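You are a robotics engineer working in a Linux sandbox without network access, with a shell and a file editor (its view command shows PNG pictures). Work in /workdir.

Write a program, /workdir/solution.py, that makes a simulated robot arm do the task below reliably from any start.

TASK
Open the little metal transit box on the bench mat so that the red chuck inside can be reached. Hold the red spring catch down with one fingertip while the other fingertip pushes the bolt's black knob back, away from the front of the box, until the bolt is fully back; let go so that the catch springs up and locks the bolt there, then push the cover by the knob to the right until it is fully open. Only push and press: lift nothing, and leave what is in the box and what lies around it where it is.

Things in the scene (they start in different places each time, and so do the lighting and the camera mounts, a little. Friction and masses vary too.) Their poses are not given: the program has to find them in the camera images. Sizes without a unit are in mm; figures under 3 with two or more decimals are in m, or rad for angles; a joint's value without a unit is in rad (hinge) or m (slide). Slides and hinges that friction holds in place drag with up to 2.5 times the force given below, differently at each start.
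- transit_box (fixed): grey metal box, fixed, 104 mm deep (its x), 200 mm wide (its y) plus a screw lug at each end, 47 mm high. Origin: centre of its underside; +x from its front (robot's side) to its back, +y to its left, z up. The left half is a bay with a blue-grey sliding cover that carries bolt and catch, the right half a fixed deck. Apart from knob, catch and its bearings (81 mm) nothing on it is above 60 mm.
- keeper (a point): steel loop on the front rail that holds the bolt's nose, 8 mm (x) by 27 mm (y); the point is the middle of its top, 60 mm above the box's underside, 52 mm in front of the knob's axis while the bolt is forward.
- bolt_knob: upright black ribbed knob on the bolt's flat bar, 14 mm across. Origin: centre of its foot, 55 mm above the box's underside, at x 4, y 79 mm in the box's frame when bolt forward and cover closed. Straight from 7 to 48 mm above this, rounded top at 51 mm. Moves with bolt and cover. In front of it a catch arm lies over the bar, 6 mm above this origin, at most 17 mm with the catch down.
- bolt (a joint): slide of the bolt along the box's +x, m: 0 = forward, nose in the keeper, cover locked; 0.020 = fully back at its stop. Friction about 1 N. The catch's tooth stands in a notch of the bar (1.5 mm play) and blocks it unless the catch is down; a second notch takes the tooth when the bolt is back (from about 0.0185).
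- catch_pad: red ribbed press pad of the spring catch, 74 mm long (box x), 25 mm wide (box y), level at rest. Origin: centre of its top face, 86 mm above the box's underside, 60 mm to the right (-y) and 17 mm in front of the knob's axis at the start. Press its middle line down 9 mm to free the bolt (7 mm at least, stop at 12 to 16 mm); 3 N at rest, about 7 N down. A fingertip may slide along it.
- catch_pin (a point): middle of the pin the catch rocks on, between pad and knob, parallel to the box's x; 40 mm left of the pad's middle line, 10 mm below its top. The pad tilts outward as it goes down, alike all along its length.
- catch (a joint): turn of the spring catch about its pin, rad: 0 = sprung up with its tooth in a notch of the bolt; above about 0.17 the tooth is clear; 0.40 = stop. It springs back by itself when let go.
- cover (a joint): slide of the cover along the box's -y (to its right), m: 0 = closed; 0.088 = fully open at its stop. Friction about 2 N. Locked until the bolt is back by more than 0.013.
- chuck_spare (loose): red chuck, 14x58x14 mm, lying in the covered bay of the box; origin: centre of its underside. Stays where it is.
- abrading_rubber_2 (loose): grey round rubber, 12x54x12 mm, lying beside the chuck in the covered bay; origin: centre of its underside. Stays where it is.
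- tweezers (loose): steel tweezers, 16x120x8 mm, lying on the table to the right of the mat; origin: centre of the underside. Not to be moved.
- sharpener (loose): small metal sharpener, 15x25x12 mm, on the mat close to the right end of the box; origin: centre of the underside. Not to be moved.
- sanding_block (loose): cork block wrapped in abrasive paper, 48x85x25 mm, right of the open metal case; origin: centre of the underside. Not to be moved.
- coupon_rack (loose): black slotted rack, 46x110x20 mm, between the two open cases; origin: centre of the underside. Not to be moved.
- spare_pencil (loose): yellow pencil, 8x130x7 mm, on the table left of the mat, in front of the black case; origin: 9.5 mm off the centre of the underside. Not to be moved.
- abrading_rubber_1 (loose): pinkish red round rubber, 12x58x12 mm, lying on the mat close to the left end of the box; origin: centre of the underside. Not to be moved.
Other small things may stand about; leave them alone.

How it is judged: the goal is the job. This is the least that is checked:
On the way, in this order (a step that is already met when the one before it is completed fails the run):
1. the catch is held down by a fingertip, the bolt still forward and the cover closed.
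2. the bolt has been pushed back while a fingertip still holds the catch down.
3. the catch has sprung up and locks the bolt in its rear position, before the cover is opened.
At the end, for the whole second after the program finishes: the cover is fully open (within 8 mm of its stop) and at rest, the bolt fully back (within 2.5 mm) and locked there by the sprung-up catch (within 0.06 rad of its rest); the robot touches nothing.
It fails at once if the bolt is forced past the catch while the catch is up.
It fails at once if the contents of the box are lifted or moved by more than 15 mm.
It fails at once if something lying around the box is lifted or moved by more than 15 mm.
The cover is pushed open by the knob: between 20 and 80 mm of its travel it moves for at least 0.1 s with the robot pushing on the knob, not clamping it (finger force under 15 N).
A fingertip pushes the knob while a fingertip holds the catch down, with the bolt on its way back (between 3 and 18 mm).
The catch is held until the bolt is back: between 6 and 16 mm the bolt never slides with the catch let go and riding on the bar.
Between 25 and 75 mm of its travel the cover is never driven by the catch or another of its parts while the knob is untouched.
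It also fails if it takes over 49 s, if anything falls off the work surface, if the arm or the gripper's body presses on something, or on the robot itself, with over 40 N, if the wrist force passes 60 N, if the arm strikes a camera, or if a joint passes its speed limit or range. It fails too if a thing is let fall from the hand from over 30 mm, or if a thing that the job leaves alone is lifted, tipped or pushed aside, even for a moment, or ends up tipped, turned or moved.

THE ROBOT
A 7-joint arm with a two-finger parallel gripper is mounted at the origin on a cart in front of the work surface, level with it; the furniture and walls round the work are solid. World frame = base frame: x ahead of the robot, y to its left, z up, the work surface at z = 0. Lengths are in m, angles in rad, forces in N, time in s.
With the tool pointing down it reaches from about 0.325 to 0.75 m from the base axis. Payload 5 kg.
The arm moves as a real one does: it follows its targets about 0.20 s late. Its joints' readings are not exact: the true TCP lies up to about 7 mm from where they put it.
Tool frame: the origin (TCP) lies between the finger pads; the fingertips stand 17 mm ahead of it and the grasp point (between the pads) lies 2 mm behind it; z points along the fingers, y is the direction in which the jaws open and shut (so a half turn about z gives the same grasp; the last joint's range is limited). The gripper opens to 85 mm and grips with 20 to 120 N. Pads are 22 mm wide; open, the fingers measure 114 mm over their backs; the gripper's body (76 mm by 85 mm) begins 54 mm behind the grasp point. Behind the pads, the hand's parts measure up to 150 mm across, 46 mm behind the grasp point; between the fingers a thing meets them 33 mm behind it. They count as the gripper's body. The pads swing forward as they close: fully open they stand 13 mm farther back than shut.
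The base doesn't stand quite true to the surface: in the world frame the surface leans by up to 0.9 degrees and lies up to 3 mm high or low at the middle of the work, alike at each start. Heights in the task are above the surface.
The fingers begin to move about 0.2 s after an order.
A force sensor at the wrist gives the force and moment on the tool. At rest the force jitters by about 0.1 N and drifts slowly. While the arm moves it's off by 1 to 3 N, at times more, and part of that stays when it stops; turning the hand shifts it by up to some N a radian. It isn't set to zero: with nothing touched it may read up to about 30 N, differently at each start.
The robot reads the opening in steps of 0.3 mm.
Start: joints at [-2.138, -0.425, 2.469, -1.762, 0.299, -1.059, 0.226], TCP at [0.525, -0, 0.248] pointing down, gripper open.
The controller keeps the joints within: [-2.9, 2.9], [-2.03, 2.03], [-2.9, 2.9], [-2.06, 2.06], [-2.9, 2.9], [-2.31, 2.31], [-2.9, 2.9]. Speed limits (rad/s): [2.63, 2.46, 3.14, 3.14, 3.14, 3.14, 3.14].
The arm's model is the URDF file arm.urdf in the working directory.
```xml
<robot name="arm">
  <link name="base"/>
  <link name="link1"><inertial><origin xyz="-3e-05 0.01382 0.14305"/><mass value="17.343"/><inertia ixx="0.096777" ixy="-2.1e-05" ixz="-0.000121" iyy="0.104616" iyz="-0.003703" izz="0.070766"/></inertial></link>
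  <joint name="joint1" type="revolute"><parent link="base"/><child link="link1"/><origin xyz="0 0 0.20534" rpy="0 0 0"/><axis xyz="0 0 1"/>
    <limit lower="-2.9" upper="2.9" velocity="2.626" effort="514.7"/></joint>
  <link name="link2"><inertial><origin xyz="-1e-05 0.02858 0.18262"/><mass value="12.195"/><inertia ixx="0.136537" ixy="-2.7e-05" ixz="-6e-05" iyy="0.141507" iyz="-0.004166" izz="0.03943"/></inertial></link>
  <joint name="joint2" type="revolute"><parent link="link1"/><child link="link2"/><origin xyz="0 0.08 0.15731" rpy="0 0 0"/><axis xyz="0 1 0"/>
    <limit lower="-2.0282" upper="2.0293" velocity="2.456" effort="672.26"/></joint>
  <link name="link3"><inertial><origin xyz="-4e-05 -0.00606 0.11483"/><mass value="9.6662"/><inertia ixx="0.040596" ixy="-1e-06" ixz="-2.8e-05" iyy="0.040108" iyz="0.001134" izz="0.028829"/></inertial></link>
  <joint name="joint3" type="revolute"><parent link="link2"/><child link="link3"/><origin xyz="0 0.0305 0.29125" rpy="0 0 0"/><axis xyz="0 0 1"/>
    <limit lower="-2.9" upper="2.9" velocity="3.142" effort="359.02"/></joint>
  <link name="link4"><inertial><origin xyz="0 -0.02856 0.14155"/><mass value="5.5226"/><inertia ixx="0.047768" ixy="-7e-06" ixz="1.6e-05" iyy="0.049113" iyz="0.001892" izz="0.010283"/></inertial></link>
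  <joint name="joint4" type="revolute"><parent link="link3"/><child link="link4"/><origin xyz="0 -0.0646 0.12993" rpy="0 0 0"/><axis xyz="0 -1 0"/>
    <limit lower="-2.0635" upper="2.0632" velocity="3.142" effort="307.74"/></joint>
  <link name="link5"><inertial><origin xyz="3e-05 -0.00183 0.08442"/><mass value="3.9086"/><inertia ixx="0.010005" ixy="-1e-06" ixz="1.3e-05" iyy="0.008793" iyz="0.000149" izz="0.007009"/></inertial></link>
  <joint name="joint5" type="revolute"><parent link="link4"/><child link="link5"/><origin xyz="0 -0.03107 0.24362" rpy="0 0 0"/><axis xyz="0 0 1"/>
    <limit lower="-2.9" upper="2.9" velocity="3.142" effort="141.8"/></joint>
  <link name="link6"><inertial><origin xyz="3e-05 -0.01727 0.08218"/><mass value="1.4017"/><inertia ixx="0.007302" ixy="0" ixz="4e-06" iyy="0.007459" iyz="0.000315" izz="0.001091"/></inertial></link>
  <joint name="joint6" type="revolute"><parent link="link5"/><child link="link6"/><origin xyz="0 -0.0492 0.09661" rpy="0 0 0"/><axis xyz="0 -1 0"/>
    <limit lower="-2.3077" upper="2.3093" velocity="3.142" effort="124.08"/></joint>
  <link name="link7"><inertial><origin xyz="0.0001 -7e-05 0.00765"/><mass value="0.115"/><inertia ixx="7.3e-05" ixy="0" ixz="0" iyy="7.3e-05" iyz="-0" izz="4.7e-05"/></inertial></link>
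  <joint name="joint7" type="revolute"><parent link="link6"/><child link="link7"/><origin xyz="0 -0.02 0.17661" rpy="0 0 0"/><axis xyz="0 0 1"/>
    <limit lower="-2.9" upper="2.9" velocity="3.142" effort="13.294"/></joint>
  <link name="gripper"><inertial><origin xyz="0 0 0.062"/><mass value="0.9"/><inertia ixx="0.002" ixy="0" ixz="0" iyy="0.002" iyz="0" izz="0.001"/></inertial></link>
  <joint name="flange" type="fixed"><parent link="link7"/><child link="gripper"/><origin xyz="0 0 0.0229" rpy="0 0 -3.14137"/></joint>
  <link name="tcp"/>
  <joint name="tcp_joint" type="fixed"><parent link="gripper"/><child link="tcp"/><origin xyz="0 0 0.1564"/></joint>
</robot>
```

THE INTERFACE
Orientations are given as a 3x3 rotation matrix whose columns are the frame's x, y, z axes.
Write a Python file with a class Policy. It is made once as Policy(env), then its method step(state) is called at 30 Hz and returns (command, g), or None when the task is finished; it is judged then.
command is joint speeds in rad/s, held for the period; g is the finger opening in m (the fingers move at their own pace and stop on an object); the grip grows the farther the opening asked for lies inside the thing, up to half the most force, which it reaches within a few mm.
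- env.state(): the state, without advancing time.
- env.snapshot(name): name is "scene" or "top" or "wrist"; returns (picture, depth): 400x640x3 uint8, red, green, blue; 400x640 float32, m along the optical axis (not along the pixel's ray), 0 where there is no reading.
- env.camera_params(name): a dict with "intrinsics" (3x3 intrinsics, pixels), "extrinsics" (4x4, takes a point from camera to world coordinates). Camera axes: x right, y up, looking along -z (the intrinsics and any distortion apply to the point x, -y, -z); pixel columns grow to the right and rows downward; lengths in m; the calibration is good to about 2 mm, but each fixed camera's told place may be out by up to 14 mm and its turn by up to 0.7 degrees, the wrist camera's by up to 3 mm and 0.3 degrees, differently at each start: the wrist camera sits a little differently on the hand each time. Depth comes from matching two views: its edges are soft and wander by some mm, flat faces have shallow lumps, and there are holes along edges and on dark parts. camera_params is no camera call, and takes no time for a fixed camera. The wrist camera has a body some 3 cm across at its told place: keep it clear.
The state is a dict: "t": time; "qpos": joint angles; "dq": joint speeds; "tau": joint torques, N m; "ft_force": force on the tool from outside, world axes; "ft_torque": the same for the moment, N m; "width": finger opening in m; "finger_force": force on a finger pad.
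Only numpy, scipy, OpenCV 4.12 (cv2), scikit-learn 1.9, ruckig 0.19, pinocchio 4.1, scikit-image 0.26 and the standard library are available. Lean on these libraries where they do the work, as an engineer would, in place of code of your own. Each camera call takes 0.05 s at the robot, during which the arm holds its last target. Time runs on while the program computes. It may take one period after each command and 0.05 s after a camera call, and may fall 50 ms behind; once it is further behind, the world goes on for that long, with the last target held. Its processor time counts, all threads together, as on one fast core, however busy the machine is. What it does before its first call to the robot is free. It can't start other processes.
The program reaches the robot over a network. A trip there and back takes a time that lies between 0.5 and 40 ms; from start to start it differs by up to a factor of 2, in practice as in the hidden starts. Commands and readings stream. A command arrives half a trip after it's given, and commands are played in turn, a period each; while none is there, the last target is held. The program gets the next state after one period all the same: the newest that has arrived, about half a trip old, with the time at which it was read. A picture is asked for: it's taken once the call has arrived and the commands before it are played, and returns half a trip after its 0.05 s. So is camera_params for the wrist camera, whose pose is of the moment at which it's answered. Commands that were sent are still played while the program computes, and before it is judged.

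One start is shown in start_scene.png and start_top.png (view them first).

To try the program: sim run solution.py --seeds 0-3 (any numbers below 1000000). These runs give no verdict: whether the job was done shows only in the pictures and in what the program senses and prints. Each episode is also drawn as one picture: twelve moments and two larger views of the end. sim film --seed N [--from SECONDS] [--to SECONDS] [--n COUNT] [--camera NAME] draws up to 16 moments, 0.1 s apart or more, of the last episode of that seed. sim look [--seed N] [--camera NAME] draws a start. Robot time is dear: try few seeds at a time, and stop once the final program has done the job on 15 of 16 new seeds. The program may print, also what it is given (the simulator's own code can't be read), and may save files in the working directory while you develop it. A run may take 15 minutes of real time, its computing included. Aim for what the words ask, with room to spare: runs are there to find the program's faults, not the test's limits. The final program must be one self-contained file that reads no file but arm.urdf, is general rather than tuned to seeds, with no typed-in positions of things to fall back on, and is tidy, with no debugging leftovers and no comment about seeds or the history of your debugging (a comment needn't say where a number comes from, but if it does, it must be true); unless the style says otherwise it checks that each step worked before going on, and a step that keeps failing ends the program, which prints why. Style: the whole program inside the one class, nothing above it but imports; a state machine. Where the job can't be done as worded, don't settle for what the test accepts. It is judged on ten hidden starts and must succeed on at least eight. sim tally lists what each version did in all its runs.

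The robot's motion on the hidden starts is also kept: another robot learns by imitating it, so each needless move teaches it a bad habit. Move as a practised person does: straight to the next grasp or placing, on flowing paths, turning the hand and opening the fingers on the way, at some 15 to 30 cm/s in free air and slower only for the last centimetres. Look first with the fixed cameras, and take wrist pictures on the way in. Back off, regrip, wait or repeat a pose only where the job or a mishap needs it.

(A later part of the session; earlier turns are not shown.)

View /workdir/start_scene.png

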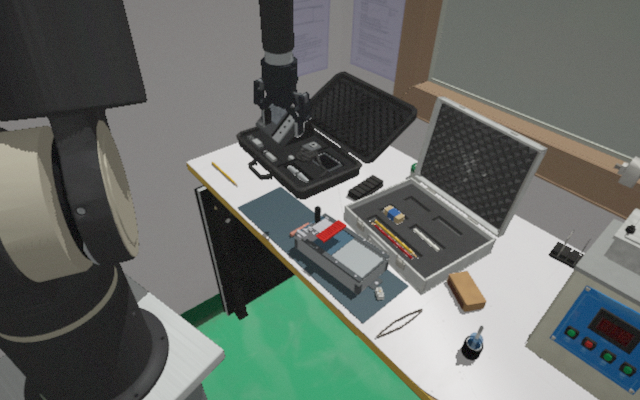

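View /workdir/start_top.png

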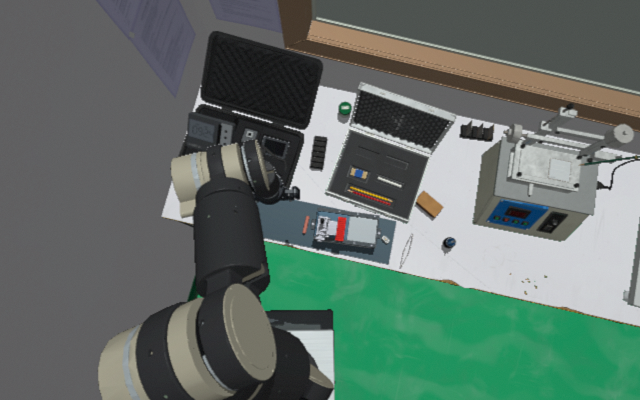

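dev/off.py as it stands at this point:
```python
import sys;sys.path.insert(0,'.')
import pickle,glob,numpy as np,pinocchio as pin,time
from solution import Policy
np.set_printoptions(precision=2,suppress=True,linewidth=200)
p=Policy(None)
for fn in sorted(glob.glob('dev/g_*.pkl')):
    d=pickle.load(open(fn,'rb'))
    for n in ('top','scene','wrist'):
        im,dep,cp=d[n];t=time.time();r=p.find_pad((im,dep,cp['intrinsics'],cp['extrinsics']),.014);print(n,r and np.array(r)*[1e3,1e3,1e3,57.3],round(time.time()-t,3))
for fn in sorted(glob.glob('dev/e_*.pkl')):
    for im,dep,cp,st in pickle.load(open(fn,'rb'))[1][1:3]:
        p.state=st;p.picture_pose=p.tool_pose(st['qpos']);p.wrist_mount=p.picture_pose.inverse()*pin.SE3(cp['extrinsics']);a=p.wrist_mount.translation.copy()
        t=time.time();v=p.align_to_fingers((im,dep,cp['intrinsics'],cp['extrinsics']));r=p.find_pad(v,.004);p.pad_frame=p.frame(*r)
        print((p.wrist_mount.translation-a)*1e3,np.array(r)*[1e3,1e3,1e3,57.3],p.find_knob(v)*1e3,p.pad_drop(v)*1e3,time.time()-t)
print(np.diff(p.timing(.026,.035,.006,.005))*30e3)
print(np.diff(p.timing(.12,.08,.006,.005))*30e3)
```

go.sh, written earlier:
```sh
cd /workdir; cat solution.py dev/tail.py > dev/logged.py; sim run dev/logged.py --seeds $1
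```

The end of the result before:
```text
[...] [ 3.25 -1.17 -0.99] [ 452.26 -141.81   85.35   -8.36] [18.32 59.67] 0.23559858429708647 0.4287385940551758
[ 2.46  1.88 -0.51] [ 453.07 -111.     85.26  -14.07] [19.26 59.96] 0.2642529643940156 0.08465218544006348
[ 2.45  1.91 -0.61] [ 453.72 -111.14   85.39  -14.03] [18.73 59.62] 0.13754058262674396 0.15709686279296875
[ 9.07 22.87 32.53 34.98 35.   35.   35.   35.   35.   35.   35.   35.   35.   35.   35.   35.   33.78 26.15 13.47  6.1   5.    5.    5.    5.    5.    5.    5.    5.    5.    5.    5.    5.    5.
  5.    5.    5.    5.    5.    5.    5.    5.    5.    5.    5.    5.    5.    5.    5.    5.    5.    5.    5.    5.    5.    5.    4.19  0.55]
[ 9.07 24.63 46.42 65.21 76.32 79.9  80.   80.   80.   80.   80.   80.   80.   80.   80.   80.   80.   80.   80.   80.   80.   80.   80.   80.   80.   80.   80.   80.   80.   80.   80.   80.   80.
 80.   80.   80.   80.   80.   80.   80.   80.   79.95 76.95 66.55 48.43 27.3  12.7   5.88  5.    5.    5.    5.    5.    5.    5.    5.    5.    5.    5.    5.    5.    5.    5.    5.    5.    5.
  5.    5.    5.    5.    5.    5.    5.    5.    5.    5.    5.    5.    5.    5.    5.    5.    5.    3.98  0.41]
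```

```bash
cd /workdir; OMP_NUM_THREADS=1 OPENBLAS_NUM_THREADS=1 python dev/off.py | sed -n 13,16p; sh dev/go.sh 0
cat > dev/plot.py <<'E'
import pickle,sys,numpy as np,glob,os
np.set_printoptions(precision=1,suppress=True,linewidth=200,floatmode='fixed')
fn=sys.argv[1] if sys.argv[1]!='-' else max(glob.glob('dev/r_*.pkl'),key=os.path.getmtime)
log,pics=pickle.load(open(fn,'rb'))
for l in log[::int(sys.argv[4]) if len(sys.argv)>4 else 2]:
    if float(sys.argv[2])<=l[0]<=float(sys.argv[3]): print('%.2f'%l[0],l[1]*1e3,l[2]*1e3,l[3],'%.1f %.1f'%(l[4],l[5]*1e3))
import cv2
im=[p[0][0] for p in pics]; im+=[0*im[0]]*(len(im)%2)
cv2.imwrite('dev/a.png',np.vstack([np.hstack(im[i:i+2]) for i in range(0,len(im),2)])[...,::-1])
E
python dev/plot.py - 0 50
```

```text
[ 3.19 -1.04 -1.02] [ 451.67 -141.78   85.22   -8.31] [18.89 59.81] 0.19105541657993275 0.03476262092590332
[ 3.25 -1.17 -0.99] [ 452.26 -141.81   85.35   -8.36] [18.32 59.67] 0.23559858429708647 0.18697595596313477
[ 2.46  1.88 -0.51] [ 453.07 -111.     85.26  -14.07] [19.26 59.96] 0.2642529643940156 0.02970719337463379
[ 2.45  1.91 -0.61] [ 453.72 -111.14   85.39  -14.03] [18.73 59.62] 0.13754058262674396 0.04009699821472168
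seed 0: ran (10.36 s, 0.16 s of it while the program computed)
  peaks (forces smoothed over 0.04 s; joint_speed as a share of its limit): {'wrist_N': 16.1, 'joint_speed': 0.21}
  printed:
    pad [ 464.53 -140.14   84.93   -8.65]
    pad [ 450.41 -147.72   94.28   -8.59]
    align [ 3.23 -1.19 -0.84] lean 12
    pad [ 452.71 -141.     85.77   -8.71]
    knob [18.41 60.13]
    drop 8.54
    stop t 4.71 past expected 1.20 [-12.6   -1.52   5.7 ]
    drop -0.42
    knob [39.29 59.42]
    stop t 7.97 past expected 0.32 [-3.37  8.6   3.5 ]
    knob [ 37.85 -27.27]
    Done: the cover is open and the bolt is locked back.
    log 453_141 t 8.93 maxq [2.74 0.81 2.68 1.83 0.5  1.16 0.23]
seed 0 drawn, picture: /workdir/pics/film_7_0.png
1 run
0.00 [ 55.8 153.9 149.0] [ 55.8 153.9 149.0] [0.0 0.0 0.0] 0.0 85.2
0.18 [ 55.3 152.9 148.7] [ 55.8 153.9 149.0] [ 0.1  0.2 -0.0] 0.0 85.2
0.25 [ 53.8 149.6 147.5] [ 55.8 153.9 149.0] [-0.1 -0.2  0.0] 0.0 85.2
0.32 [ 51.0 143.5 145.2] [ 55.8 153.9 149.0] [-0.1  0.1  0.1] 0.0 85.2
0.38 [ 47.1 134.8 142.0] [ 55.8 153.3 149.0] [-0.1  0.4  0.4] 0.0 78.8
0.45 [ 41.9 123.5 137.5] [ 54.6 150.9 148.2] [0.4 0.7 0.7] 0.0 69.9
0.52 [ 35.8 110.0 131.9] [ 52.0 146.2 146.4] [ 0.2  0.9 -0.3] 0.0 60.4
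0.58 [ 29.4  96.0 125.5] [ 48.5 138.6 143.5] [-1.5  0.8 -0.7] 0.0 53.2
0.65 [ 23.1  82.2 118.6] [ 44.0 128.5 139.5] [-0.4  1.8  0.4] 0.0 52.9
0.72 [ 17.0  68.7 111.0] [ 38.9 116.2 134.7] [-0.6 -0.4  0.0] 0.0 52.9
0.78 [ 11.1  55.8 102.3] [ 33.3 102.8 129.0] [-1.2  0.1  0.4] 0.0 52.9
0.85 [ 6.0 44.6 92.9] [ 27.4  88.9 122.5] [ 0.8 -1.1  0.3] 0.0 52.9
0.92 [ 2.4 36.6 83.7] [ 21.5  75.3 115.3] [ 0.2 -0.6 -1.3] 0.0 52.9
0.98 [ 0.3 32.1 75.5] [ 15.8  62.3 107.2] [-0.3 -1.0 -1.1] 0.0 52.9
1.05 [-0.5 30.3 69.2] [10.2 50.5 98.5] [ 0.6 -0.1  0.3] 0.0 52.9
1.12 [-0.6 30.0 65.8] [ 5.0 40.4 89.3] [-0.5  0.0 -0.3] 0.0 52.9
1.18 [-0.6 30.0 65.0] [ 1.3 33.1 80.5] [ 1.0 -1.0 -0.6] 0.0 52.9
1.25 [-0.6 30.0 65.0] [-0.8 28.8 73.2] [ 0.3 -0.7 -0.7] 0.0 52.9
1.32 [-0.6 30.0 65.0] [-1.7 27.3 68.2] [-0.1 -0.5 -1.2] 0.0 52.9
1.45 [ 4.4 27.9 64.9] [ 3.9 27.0 65.5] [ 0.3 -0.6  0.7] 0.0 52.9
1.52 [ 3.8 28.1 62.6] [ 4.7 28.2 66.1] [0.3 0.1 0.7] 0.0 52.9
1.58 [ 2.5 28.7 57.4] [ 5.3 29.1 66.8] [ 0.1 -0.1  1.2] 0.0 52.9
1.65 [ 0.9 29.4 50.0] [ 6.1 29.9 66.8] [0.6 0.1 1.6] 0.0 52.9
1.72 [-0.4 29.9 42.1] [ 6.4 30.8 64.9] [0.7 0.4 1.3] 0.0 52.9
1.78 [-0.6 30.0 34.2] [ 5.2 31.3 60.5] [-0.9 -0.2  1.1] 0.0 52.9
1.85 [-0.6 30.0 26.2] [ 3.3 31.5 54.0] [ 0.8 -0.3  0.8] 0.0 52.9
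1.92 [-0.6 30.0 18.2] [ 1.7 31.5 46.3] [ 0.9 -0.3  1.4] 0.0 52.9
1.98 [-0.6 30.0 10.8] [ 0.6 31.2 38.1] [ 0.3 -0.6  1.0] 0.0 52.9
2.05 [-0.6 30.0  5.9] [-0.0 30.6 29.7] [ 1.2 -0.1  0.9] 0.0 52.9
2.12 [-0.6 30.0  3.2] [-0.5 29.9 21.5] [-0.3 -0.6  1.3] 0.0 52.9
2.18 [-0.6 30.0  0.8] [-1.0 29.2 14.3] [-0.6 -0.2  0.3] 0.0 52.9
2.25 [-0.6 30.0 -1.5] [-1.4 28.8  8.6] [ 0.3 -0.4  1.0] 0.0 52.9
2.32 [-0.6 30.0 -3.8] [-1.3 28.7  4.8] [-0.1  0.1  1.2] 0.0 52.9
2.38 [-0.6 30.0 -6.2] [-0.9 29.1  2.3] [-0.1 -0.8  0.2] 0.0 52.9
2.45 [-0.6 30.0 -8.4] [-0.2 29.8  0.4] [-1.0 -1.7  3.8] 1.6 52.9
2.52 [-0.6 30.0 -9.5] [ 0.1 30.1 -1.4] [-1.7 -5.6  5.4] 2.4 52.9
2.58 [-0.6 30.0 -9.5] [ 0.3 30.2 -3.5] [-1.5 -6.8  6.2] 2.9 52.9
2.65 [-0.6 30.0 -9.5] [ 0.2 30.0 -5.6] [-0.1 -7.4  6.1] 3.1 52.9
2.72 [-0.6 30.0 -9.5] [ 0.1 29.7 -7.3] [ 0.7 -5.5  5.4] 3.1 52.9
2.78 [-0.6 30.0 -9.5] [-0.0 29.6 -8.3] [ 1.2 -6.0  5.8] 3.0 52.9
2.91 [ 0.5 30.0 -9.5] [ 0.0 29.6 -8.8] [ 0.5 -7.0  6.0] 3.2 52.9
2.98 [ 2.7 30.0 -9.5] [ 0.1 29.7 -8.8] [ 0.1 -7.2  6.0] 3.2 52.9
3.04 [ 5.1 30.0 -9.5] [ 0.1 29.6 -8.7] [-0.3 -6.4  6.0] 3.2 52.9
3.11 [ 7.4 30.0 -9.5] [ 0.8 29.7 -8.6] [-4.9 -5.9  5.9] 3.2 52.9
3.17 [ 9.7 30.0 -9.5] [ 2.0 30.1 -8.5] [-6.1 -3.9  5.5] 2.8 52.9
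3.24 [12.1 30.0 -9.5] [ 4.1 30.5 -8.5] [-5.7 -2.8  6.2] 2.7 52.9
3.31 [14.4 30.0 -9.5] [ 6.1 30.7 -8.6] [-7.9 -2.7  6.0] 3.9 52.9
3.38 [16.7 30.0 -9.5] [ 7.9 30.6 -8.8] [-8.6 -1.5  8.4] 4.1 52.9
3.44 [19.1 30.0 -9.5] [10.2 30.6 -9.0] [-8.4 -0.6 10.1] 4.3 52.9
3.51 [21.3 30.0 -9.5] [12.5 30.6 -9.0] [-8.1 -0.2  9.5] 4.3 52.9
3.58 [22.3 30.0 -9.5] [14.8 30.6 -9.0] [-8.3 -0.8  9.6] 4.3 52.9
3.64 [22.6 30.0 -9.5] [17.2 30.6 -9.0] [-8.4 -0.8  8.8] 4.2 52.9
3.71 [22.9 30.0 -9.5] [19.1 30.5 -9.0] [-8.0 -0.4  9.1] 4.2 52.9
3.77 [23.3 30.0 -9.5] [20.5 30.5 -9.2] [-7.8  0.4  9.2] 4.1 52.9
3.84 [23.6 30.0 -9.5] [21.2 30.3 -9.3] [-7.9  0.4  9.3] 4.1 52.9
3.91 [23.9 30.0 -9.5] [21.7 30.3 -9.3] [-8.0 -0.2  8.5] 4.1 52.9
3.98 [24.3 30.0 -9.5] [22.2 30.4 -9.2] [-8.1 -1.4  7.2] 4.0 52.9
4.04 [24.6 30.0 -9.5] [22.6 30.5 -9.1] [-8.1 -1.6  6.0] 3.9 52.9
4.11 [24.9 30.0 -9.5] [23.0 30.4 -9.0] [-8.3 -1.7  5.3] 3.8 52.9
4.17 [25.3 30.0 -9.5] [23.4 30.5 -9.0] [-8.4 -1.7  5.2] 3.7 52.9
4.24 [25.6 30.0 -9.5] [23.8 30.5 -9.0] [-8.2 -1.6  5.5] 3.7 52.9
4.31 [25.9 30.0 -9.5] [24.1 30.4 -9.0] [-8.1 -1.7  5.0] 3.8 52.9
4.38 [26.3 30.0 -9.5] [24.4 30.4 -9.0] [-8.2 -1.7  5.3] 3.8 52.9
4.44 [26.6 30.0 -9.5] [24.7 30.5 -9.0] [-8.1 -1.7  5.4] 3.8 52.9
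4.51 [26.9 30.0 -9.5] [25.1 30.5 -9.0] [-8.0 -1.9  5.2] 3.8 52.9
4.58 [27.3 30.0 -9.5] [25.3 30.5 -9.0] [-9.5 -1.7  5.1] 4.5 52.9
4.64 [27.6 30.0 -9.5] [25.4 30.5 -9.0] [-10.7  -1.7   5.3] 5.1 52.9
4.71 [27.7 30.0 -9.5] [25.6 30.4 -9.0] [-12.6  -1.5   5.7] 5.9 52.9
4.78 [26.7 30.0 -9.0] [25.7 30.5 -9.1] [-14.1  -1.5   6.0] 6.6 52.9
4.84 [23.8 30.2 -6.5] [25.7 30.4 -9.1] [-15.2  -0.5   6.8] 7.2 52.9
4.91 [22.4 31.2 -0.4] [25.7 30.4 -9.1] [-14.3  -0.1   7.1] 7.1 52.9
4.97 [22.4 36.5  3.9] [25.0 30.3 -8.9] [-2.6  0.3  4.6] 3.4 52.9
5.04 [22.4 42.1  4.9] [24.5 30.1 -7.4] [3.7 0.4 4.0] 1.8 52.9
5.11 [22.4 45.0  5.0] [24.0 31.0 -3.4] [ 2.4 -3.6  3.4] 1.8 52.9
5.17 [22.4 45.5  5.0] [23.7 34.4  1.3] [-0.3 -2.1  0.4] 0.0 52.9
5.24 [22.4 45.5  5.0] [24.4 39.8  4.8] [ 0.8 -1.2  1.4] 0.0 52.9
5.31 [22.4 45.5  5.0] [24.7 44.8  6.4] [ 0.8 -0.3  0.3] 0.0 52.9
5.53 [22.7 45.5  5.0] [22.7 46.0  4.8] [ 0.4 -0.7  0.7] 0.0 52.9
5.60 [25.1 45.5  5.0] [22.4 45.4  4.4] [ 0.1 -0.6  0.7] 0.0 52.9
5.67 [29.8 45.4  5.0] [22.2 45.2  4.4] [ 0.5 -0.3  1.2] 0.0 52.9
5.73 [35.1 45.1  5.0] [22.4 45.1  4.7] [ 0.2 -0.8  1.4] 0.0 52.9
5.80 [40.4 44.4  5.0] [25.0 45.8  5.5] [ 0.0 -0.4  0.9] 0.0 52.9
5.87 [45.0 42.2  5.0] [29.5 46.5  6.3] [ 0.4 -0.7  1.2] 0.0 52.9
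5.93 [45.0 36.8  5.0] [34.5 46.0  6.5] [0.9 0.2 1.6] 0.0 52.9
6.00 [45.0 31.5  5.0] [38.9 44.6  5.8] [1.2 0.7 1.6] 0.0 52.9
6.07 [45.0 26.2  5.0] [41.8 41.6  4.5] [0.6 0.7 1.2] 0.0 52.9
6.13 [45.0 20.8  5.0] [42.6 37.3  3.2] [-1.2  3.0  4.3] 1.8 52.9
6.20 [45.0 15.5  5.0] [42.9 32.5  3.1] [-3.9  4.3  3.8] 2.4 52.9
6.27 [45.0 10.2  5.0] [43.2 27.7  3.6] [-4.2  3.7 -2.8] 2.3 52.9
6.33 [45.0  4.8  5.0] [44.0 22.9  4.3] [-3.7  4.0 -2.3] 2.4 52.9
6.40 [45.0 -0.5  5.0] [44.4 17.9  4.7] [-3.3  4.3 -3.5] 2.4 52.9
6.47 [45.0 -5.8  5.0] [44.7 12.7  5.1] [-3.6  4.0 -3.0] 2.4 52.9
6.53 [ 45.0 -11.2   5.0] [44.8  7.5  5.2] [-3.6  3.6 -2.9] 2.4 52.9
6.60 [ 45.0 -16.5   5.0] [44.7  2.2  5.3] [-3.1  4.0 -2.7] 2.4 52.9
6.67 [ 45.0 -21.8   5.0] [44.8 -3.2  5.2] [-1.8  4.5 -1.2] 2.4 52.9
6.73 [ 45.0 -27.2   5.0] [44.8 -8.5  5.2] [-2.6  4.1  0.6] 2.4 52.9
6.80 [ 45.0 -32.5   5.0] [ 44.8 -13.9   5.2] [-2.9  4.2  1.2] 2.4 52.9
6.87 [ 45.0 -37.8   5.0] [ 44.8 -19.2   5.2] [-2.5  4.7  2.7] 2.4 52.9
6.93 [ 45.0 -42.5   5.0] [ 44.9 -24.6   5.3] [-2.5  4.7  3.1] 2.4 52.9
7.00 [ 45.0 -45.0   5.0] [ 44.8 -29.9   5.3] [-2.5  4.7  3.1] 2.4 52.9
7.07 [ 45.0 -45.5   5.0] [ 44.8 -35.1   5.3] [-2.5  4.3  4.1] 2.4 52.9
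7.13 [ 45.0 -45.9   5.0] [ 44.8 -39.9   5.3] [-2.1  4.3  5.7] 2.3 52.9
7.20 [ 45.0 -46.2   5.0] [ 44.8 -43.5   5.2] [-1.3  4.2  5.7] 2.3 52.9
7.27 [ 45.0 -46.5   5.0] [ 44.8 -45.4   5.2] [-1.7  4.1  5.3] 2.2 52.9
7.33 [ 45.0 -46.9   5.0] [ 44.9 -45.9   5.2] [-2.0  3.8  5.2] 2.1 52.9
7.40 [ 45.0 -47.2   5.0] [ 45.1 -45.8   5.2] [-2.4  2.5  2.3] 1.4 52.9
7.47 [ 45.0 -47.5   5.0] [ 45.2 -45.9   5.2] [-2.4  2.1  1.1] 1.3 52.9
7.53 [ 45.0 -47.9   5.0] [ 45.3 -45.9   5.3] [-2.9  3.5  0.9] 1.8 52.9
7.60 [ 45.0 -48.2   5.0] [ 45.3 -46.1   5.3] [-3.1  4.0  1.3] 2.2 52.9
7.67 [ 45.0 -48.5   5.0] [ 45.3 -46.4   5.2] [-3.1  4.2  1.4] 2.2 52.9
7.73 [ 45.0 -48.9   5.0] [ 45.3 -46.9   5.2] [-3.0  4.4  2.1] 2.2 52.9
7.80 [ 45.0 -49.2   5.0] [ 45.3 -47.3   5.2] [-2.7  4.5  1.9] 2.2 52.9
7.87 [ 45.0 -49.5   5.0] [ 45.3 -47.7   5.3] [-2.9  4.3  2.1] 2.3 52.9
7.93 [ 45.0 -49.9   5.0] [ 45.3 -47.8   5.2] [-3.0  8.2  3.3] 4.1 52.9
8.00 [ 45.0 -49.6   5.2] [ 45.4 -47.9   5.2] [-3.5  9.4  4.0] 4.7 52.9
8.07 [ 45.0 -48.0   6.9] [ 45.3 -48.0   5.3] [-3.7 11.2  4.8] 5.7 52.9
8.13 [ 45.0 -46.0  12.0] [ 45.3 -48.0   5.2] [-3.3 12.2  4.5] 6.2 52.9
8.20 [ 45.0 -44.5  20.4] [ 45.1 -47.9   5.3] [-0.8 10.0  1.9] 5.1 52.9
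8.27 [ 45.0 -43.4  31.3] [ 44.8 -47.8   6.3] [ 1.5  4.0 -4.1] 2.1 52.9
8.33 [ 45.0 -42.8  42.8] [ 43.8 -47.4   9.6] [ 0.8 -0.7 -0.6] 0.5 52.9
8.40 [ 45.0 -42.6  52.8] [ 43.2 -46.9  16.3] [-0.0 -0.9  0.7] 0.0 52.9
8.47 [ 45.0 -42.5  59.9] [ 43.9 -45.6  26.1] [-0.7 -0.9  0.2] 0.0 52.9
8.53 [ 45.0 -42.5  63.8] [ 45.3 -43.8  37.6] [0.1 0.5 0.1] 0.0 52.9
8.60 [ 45.0 -42.5  65.0] [ 46.7 -42.2  48.7] [ 0.8 -1.0  0.7] 0.0 52.9
8.67 [ 45.0 -42.5  65.0] [ 47.7 -41.2  57.6] [ 0.4 -1.1  0.7] 0.0 52.9
8.73 [ 45.0 -42.5  65.0] [ 47.8 -40.9  63.2] [ 1.1 -0.0  2.0] 0.0 52.9
8.80 [ 45.0 -42.5  65.0] [ 47.3 -41.2  65.3] [ 0.6 -0.2  1.1] 0.0 52.9
8.87 [ 45.0 -42.5  65.0] [ 46.2 -41.9  65.2] [-0.0 -0.3  0.5] 0.0 52.9
8.93 [ 45.0 -42.5  65.0] [ 45.2 -42.4  64.3] [ 0.1 -0.8  1.0] 0.0 52.9
```

View /workdir/dev/a.png

View /workdir/pics/film_7_0.png

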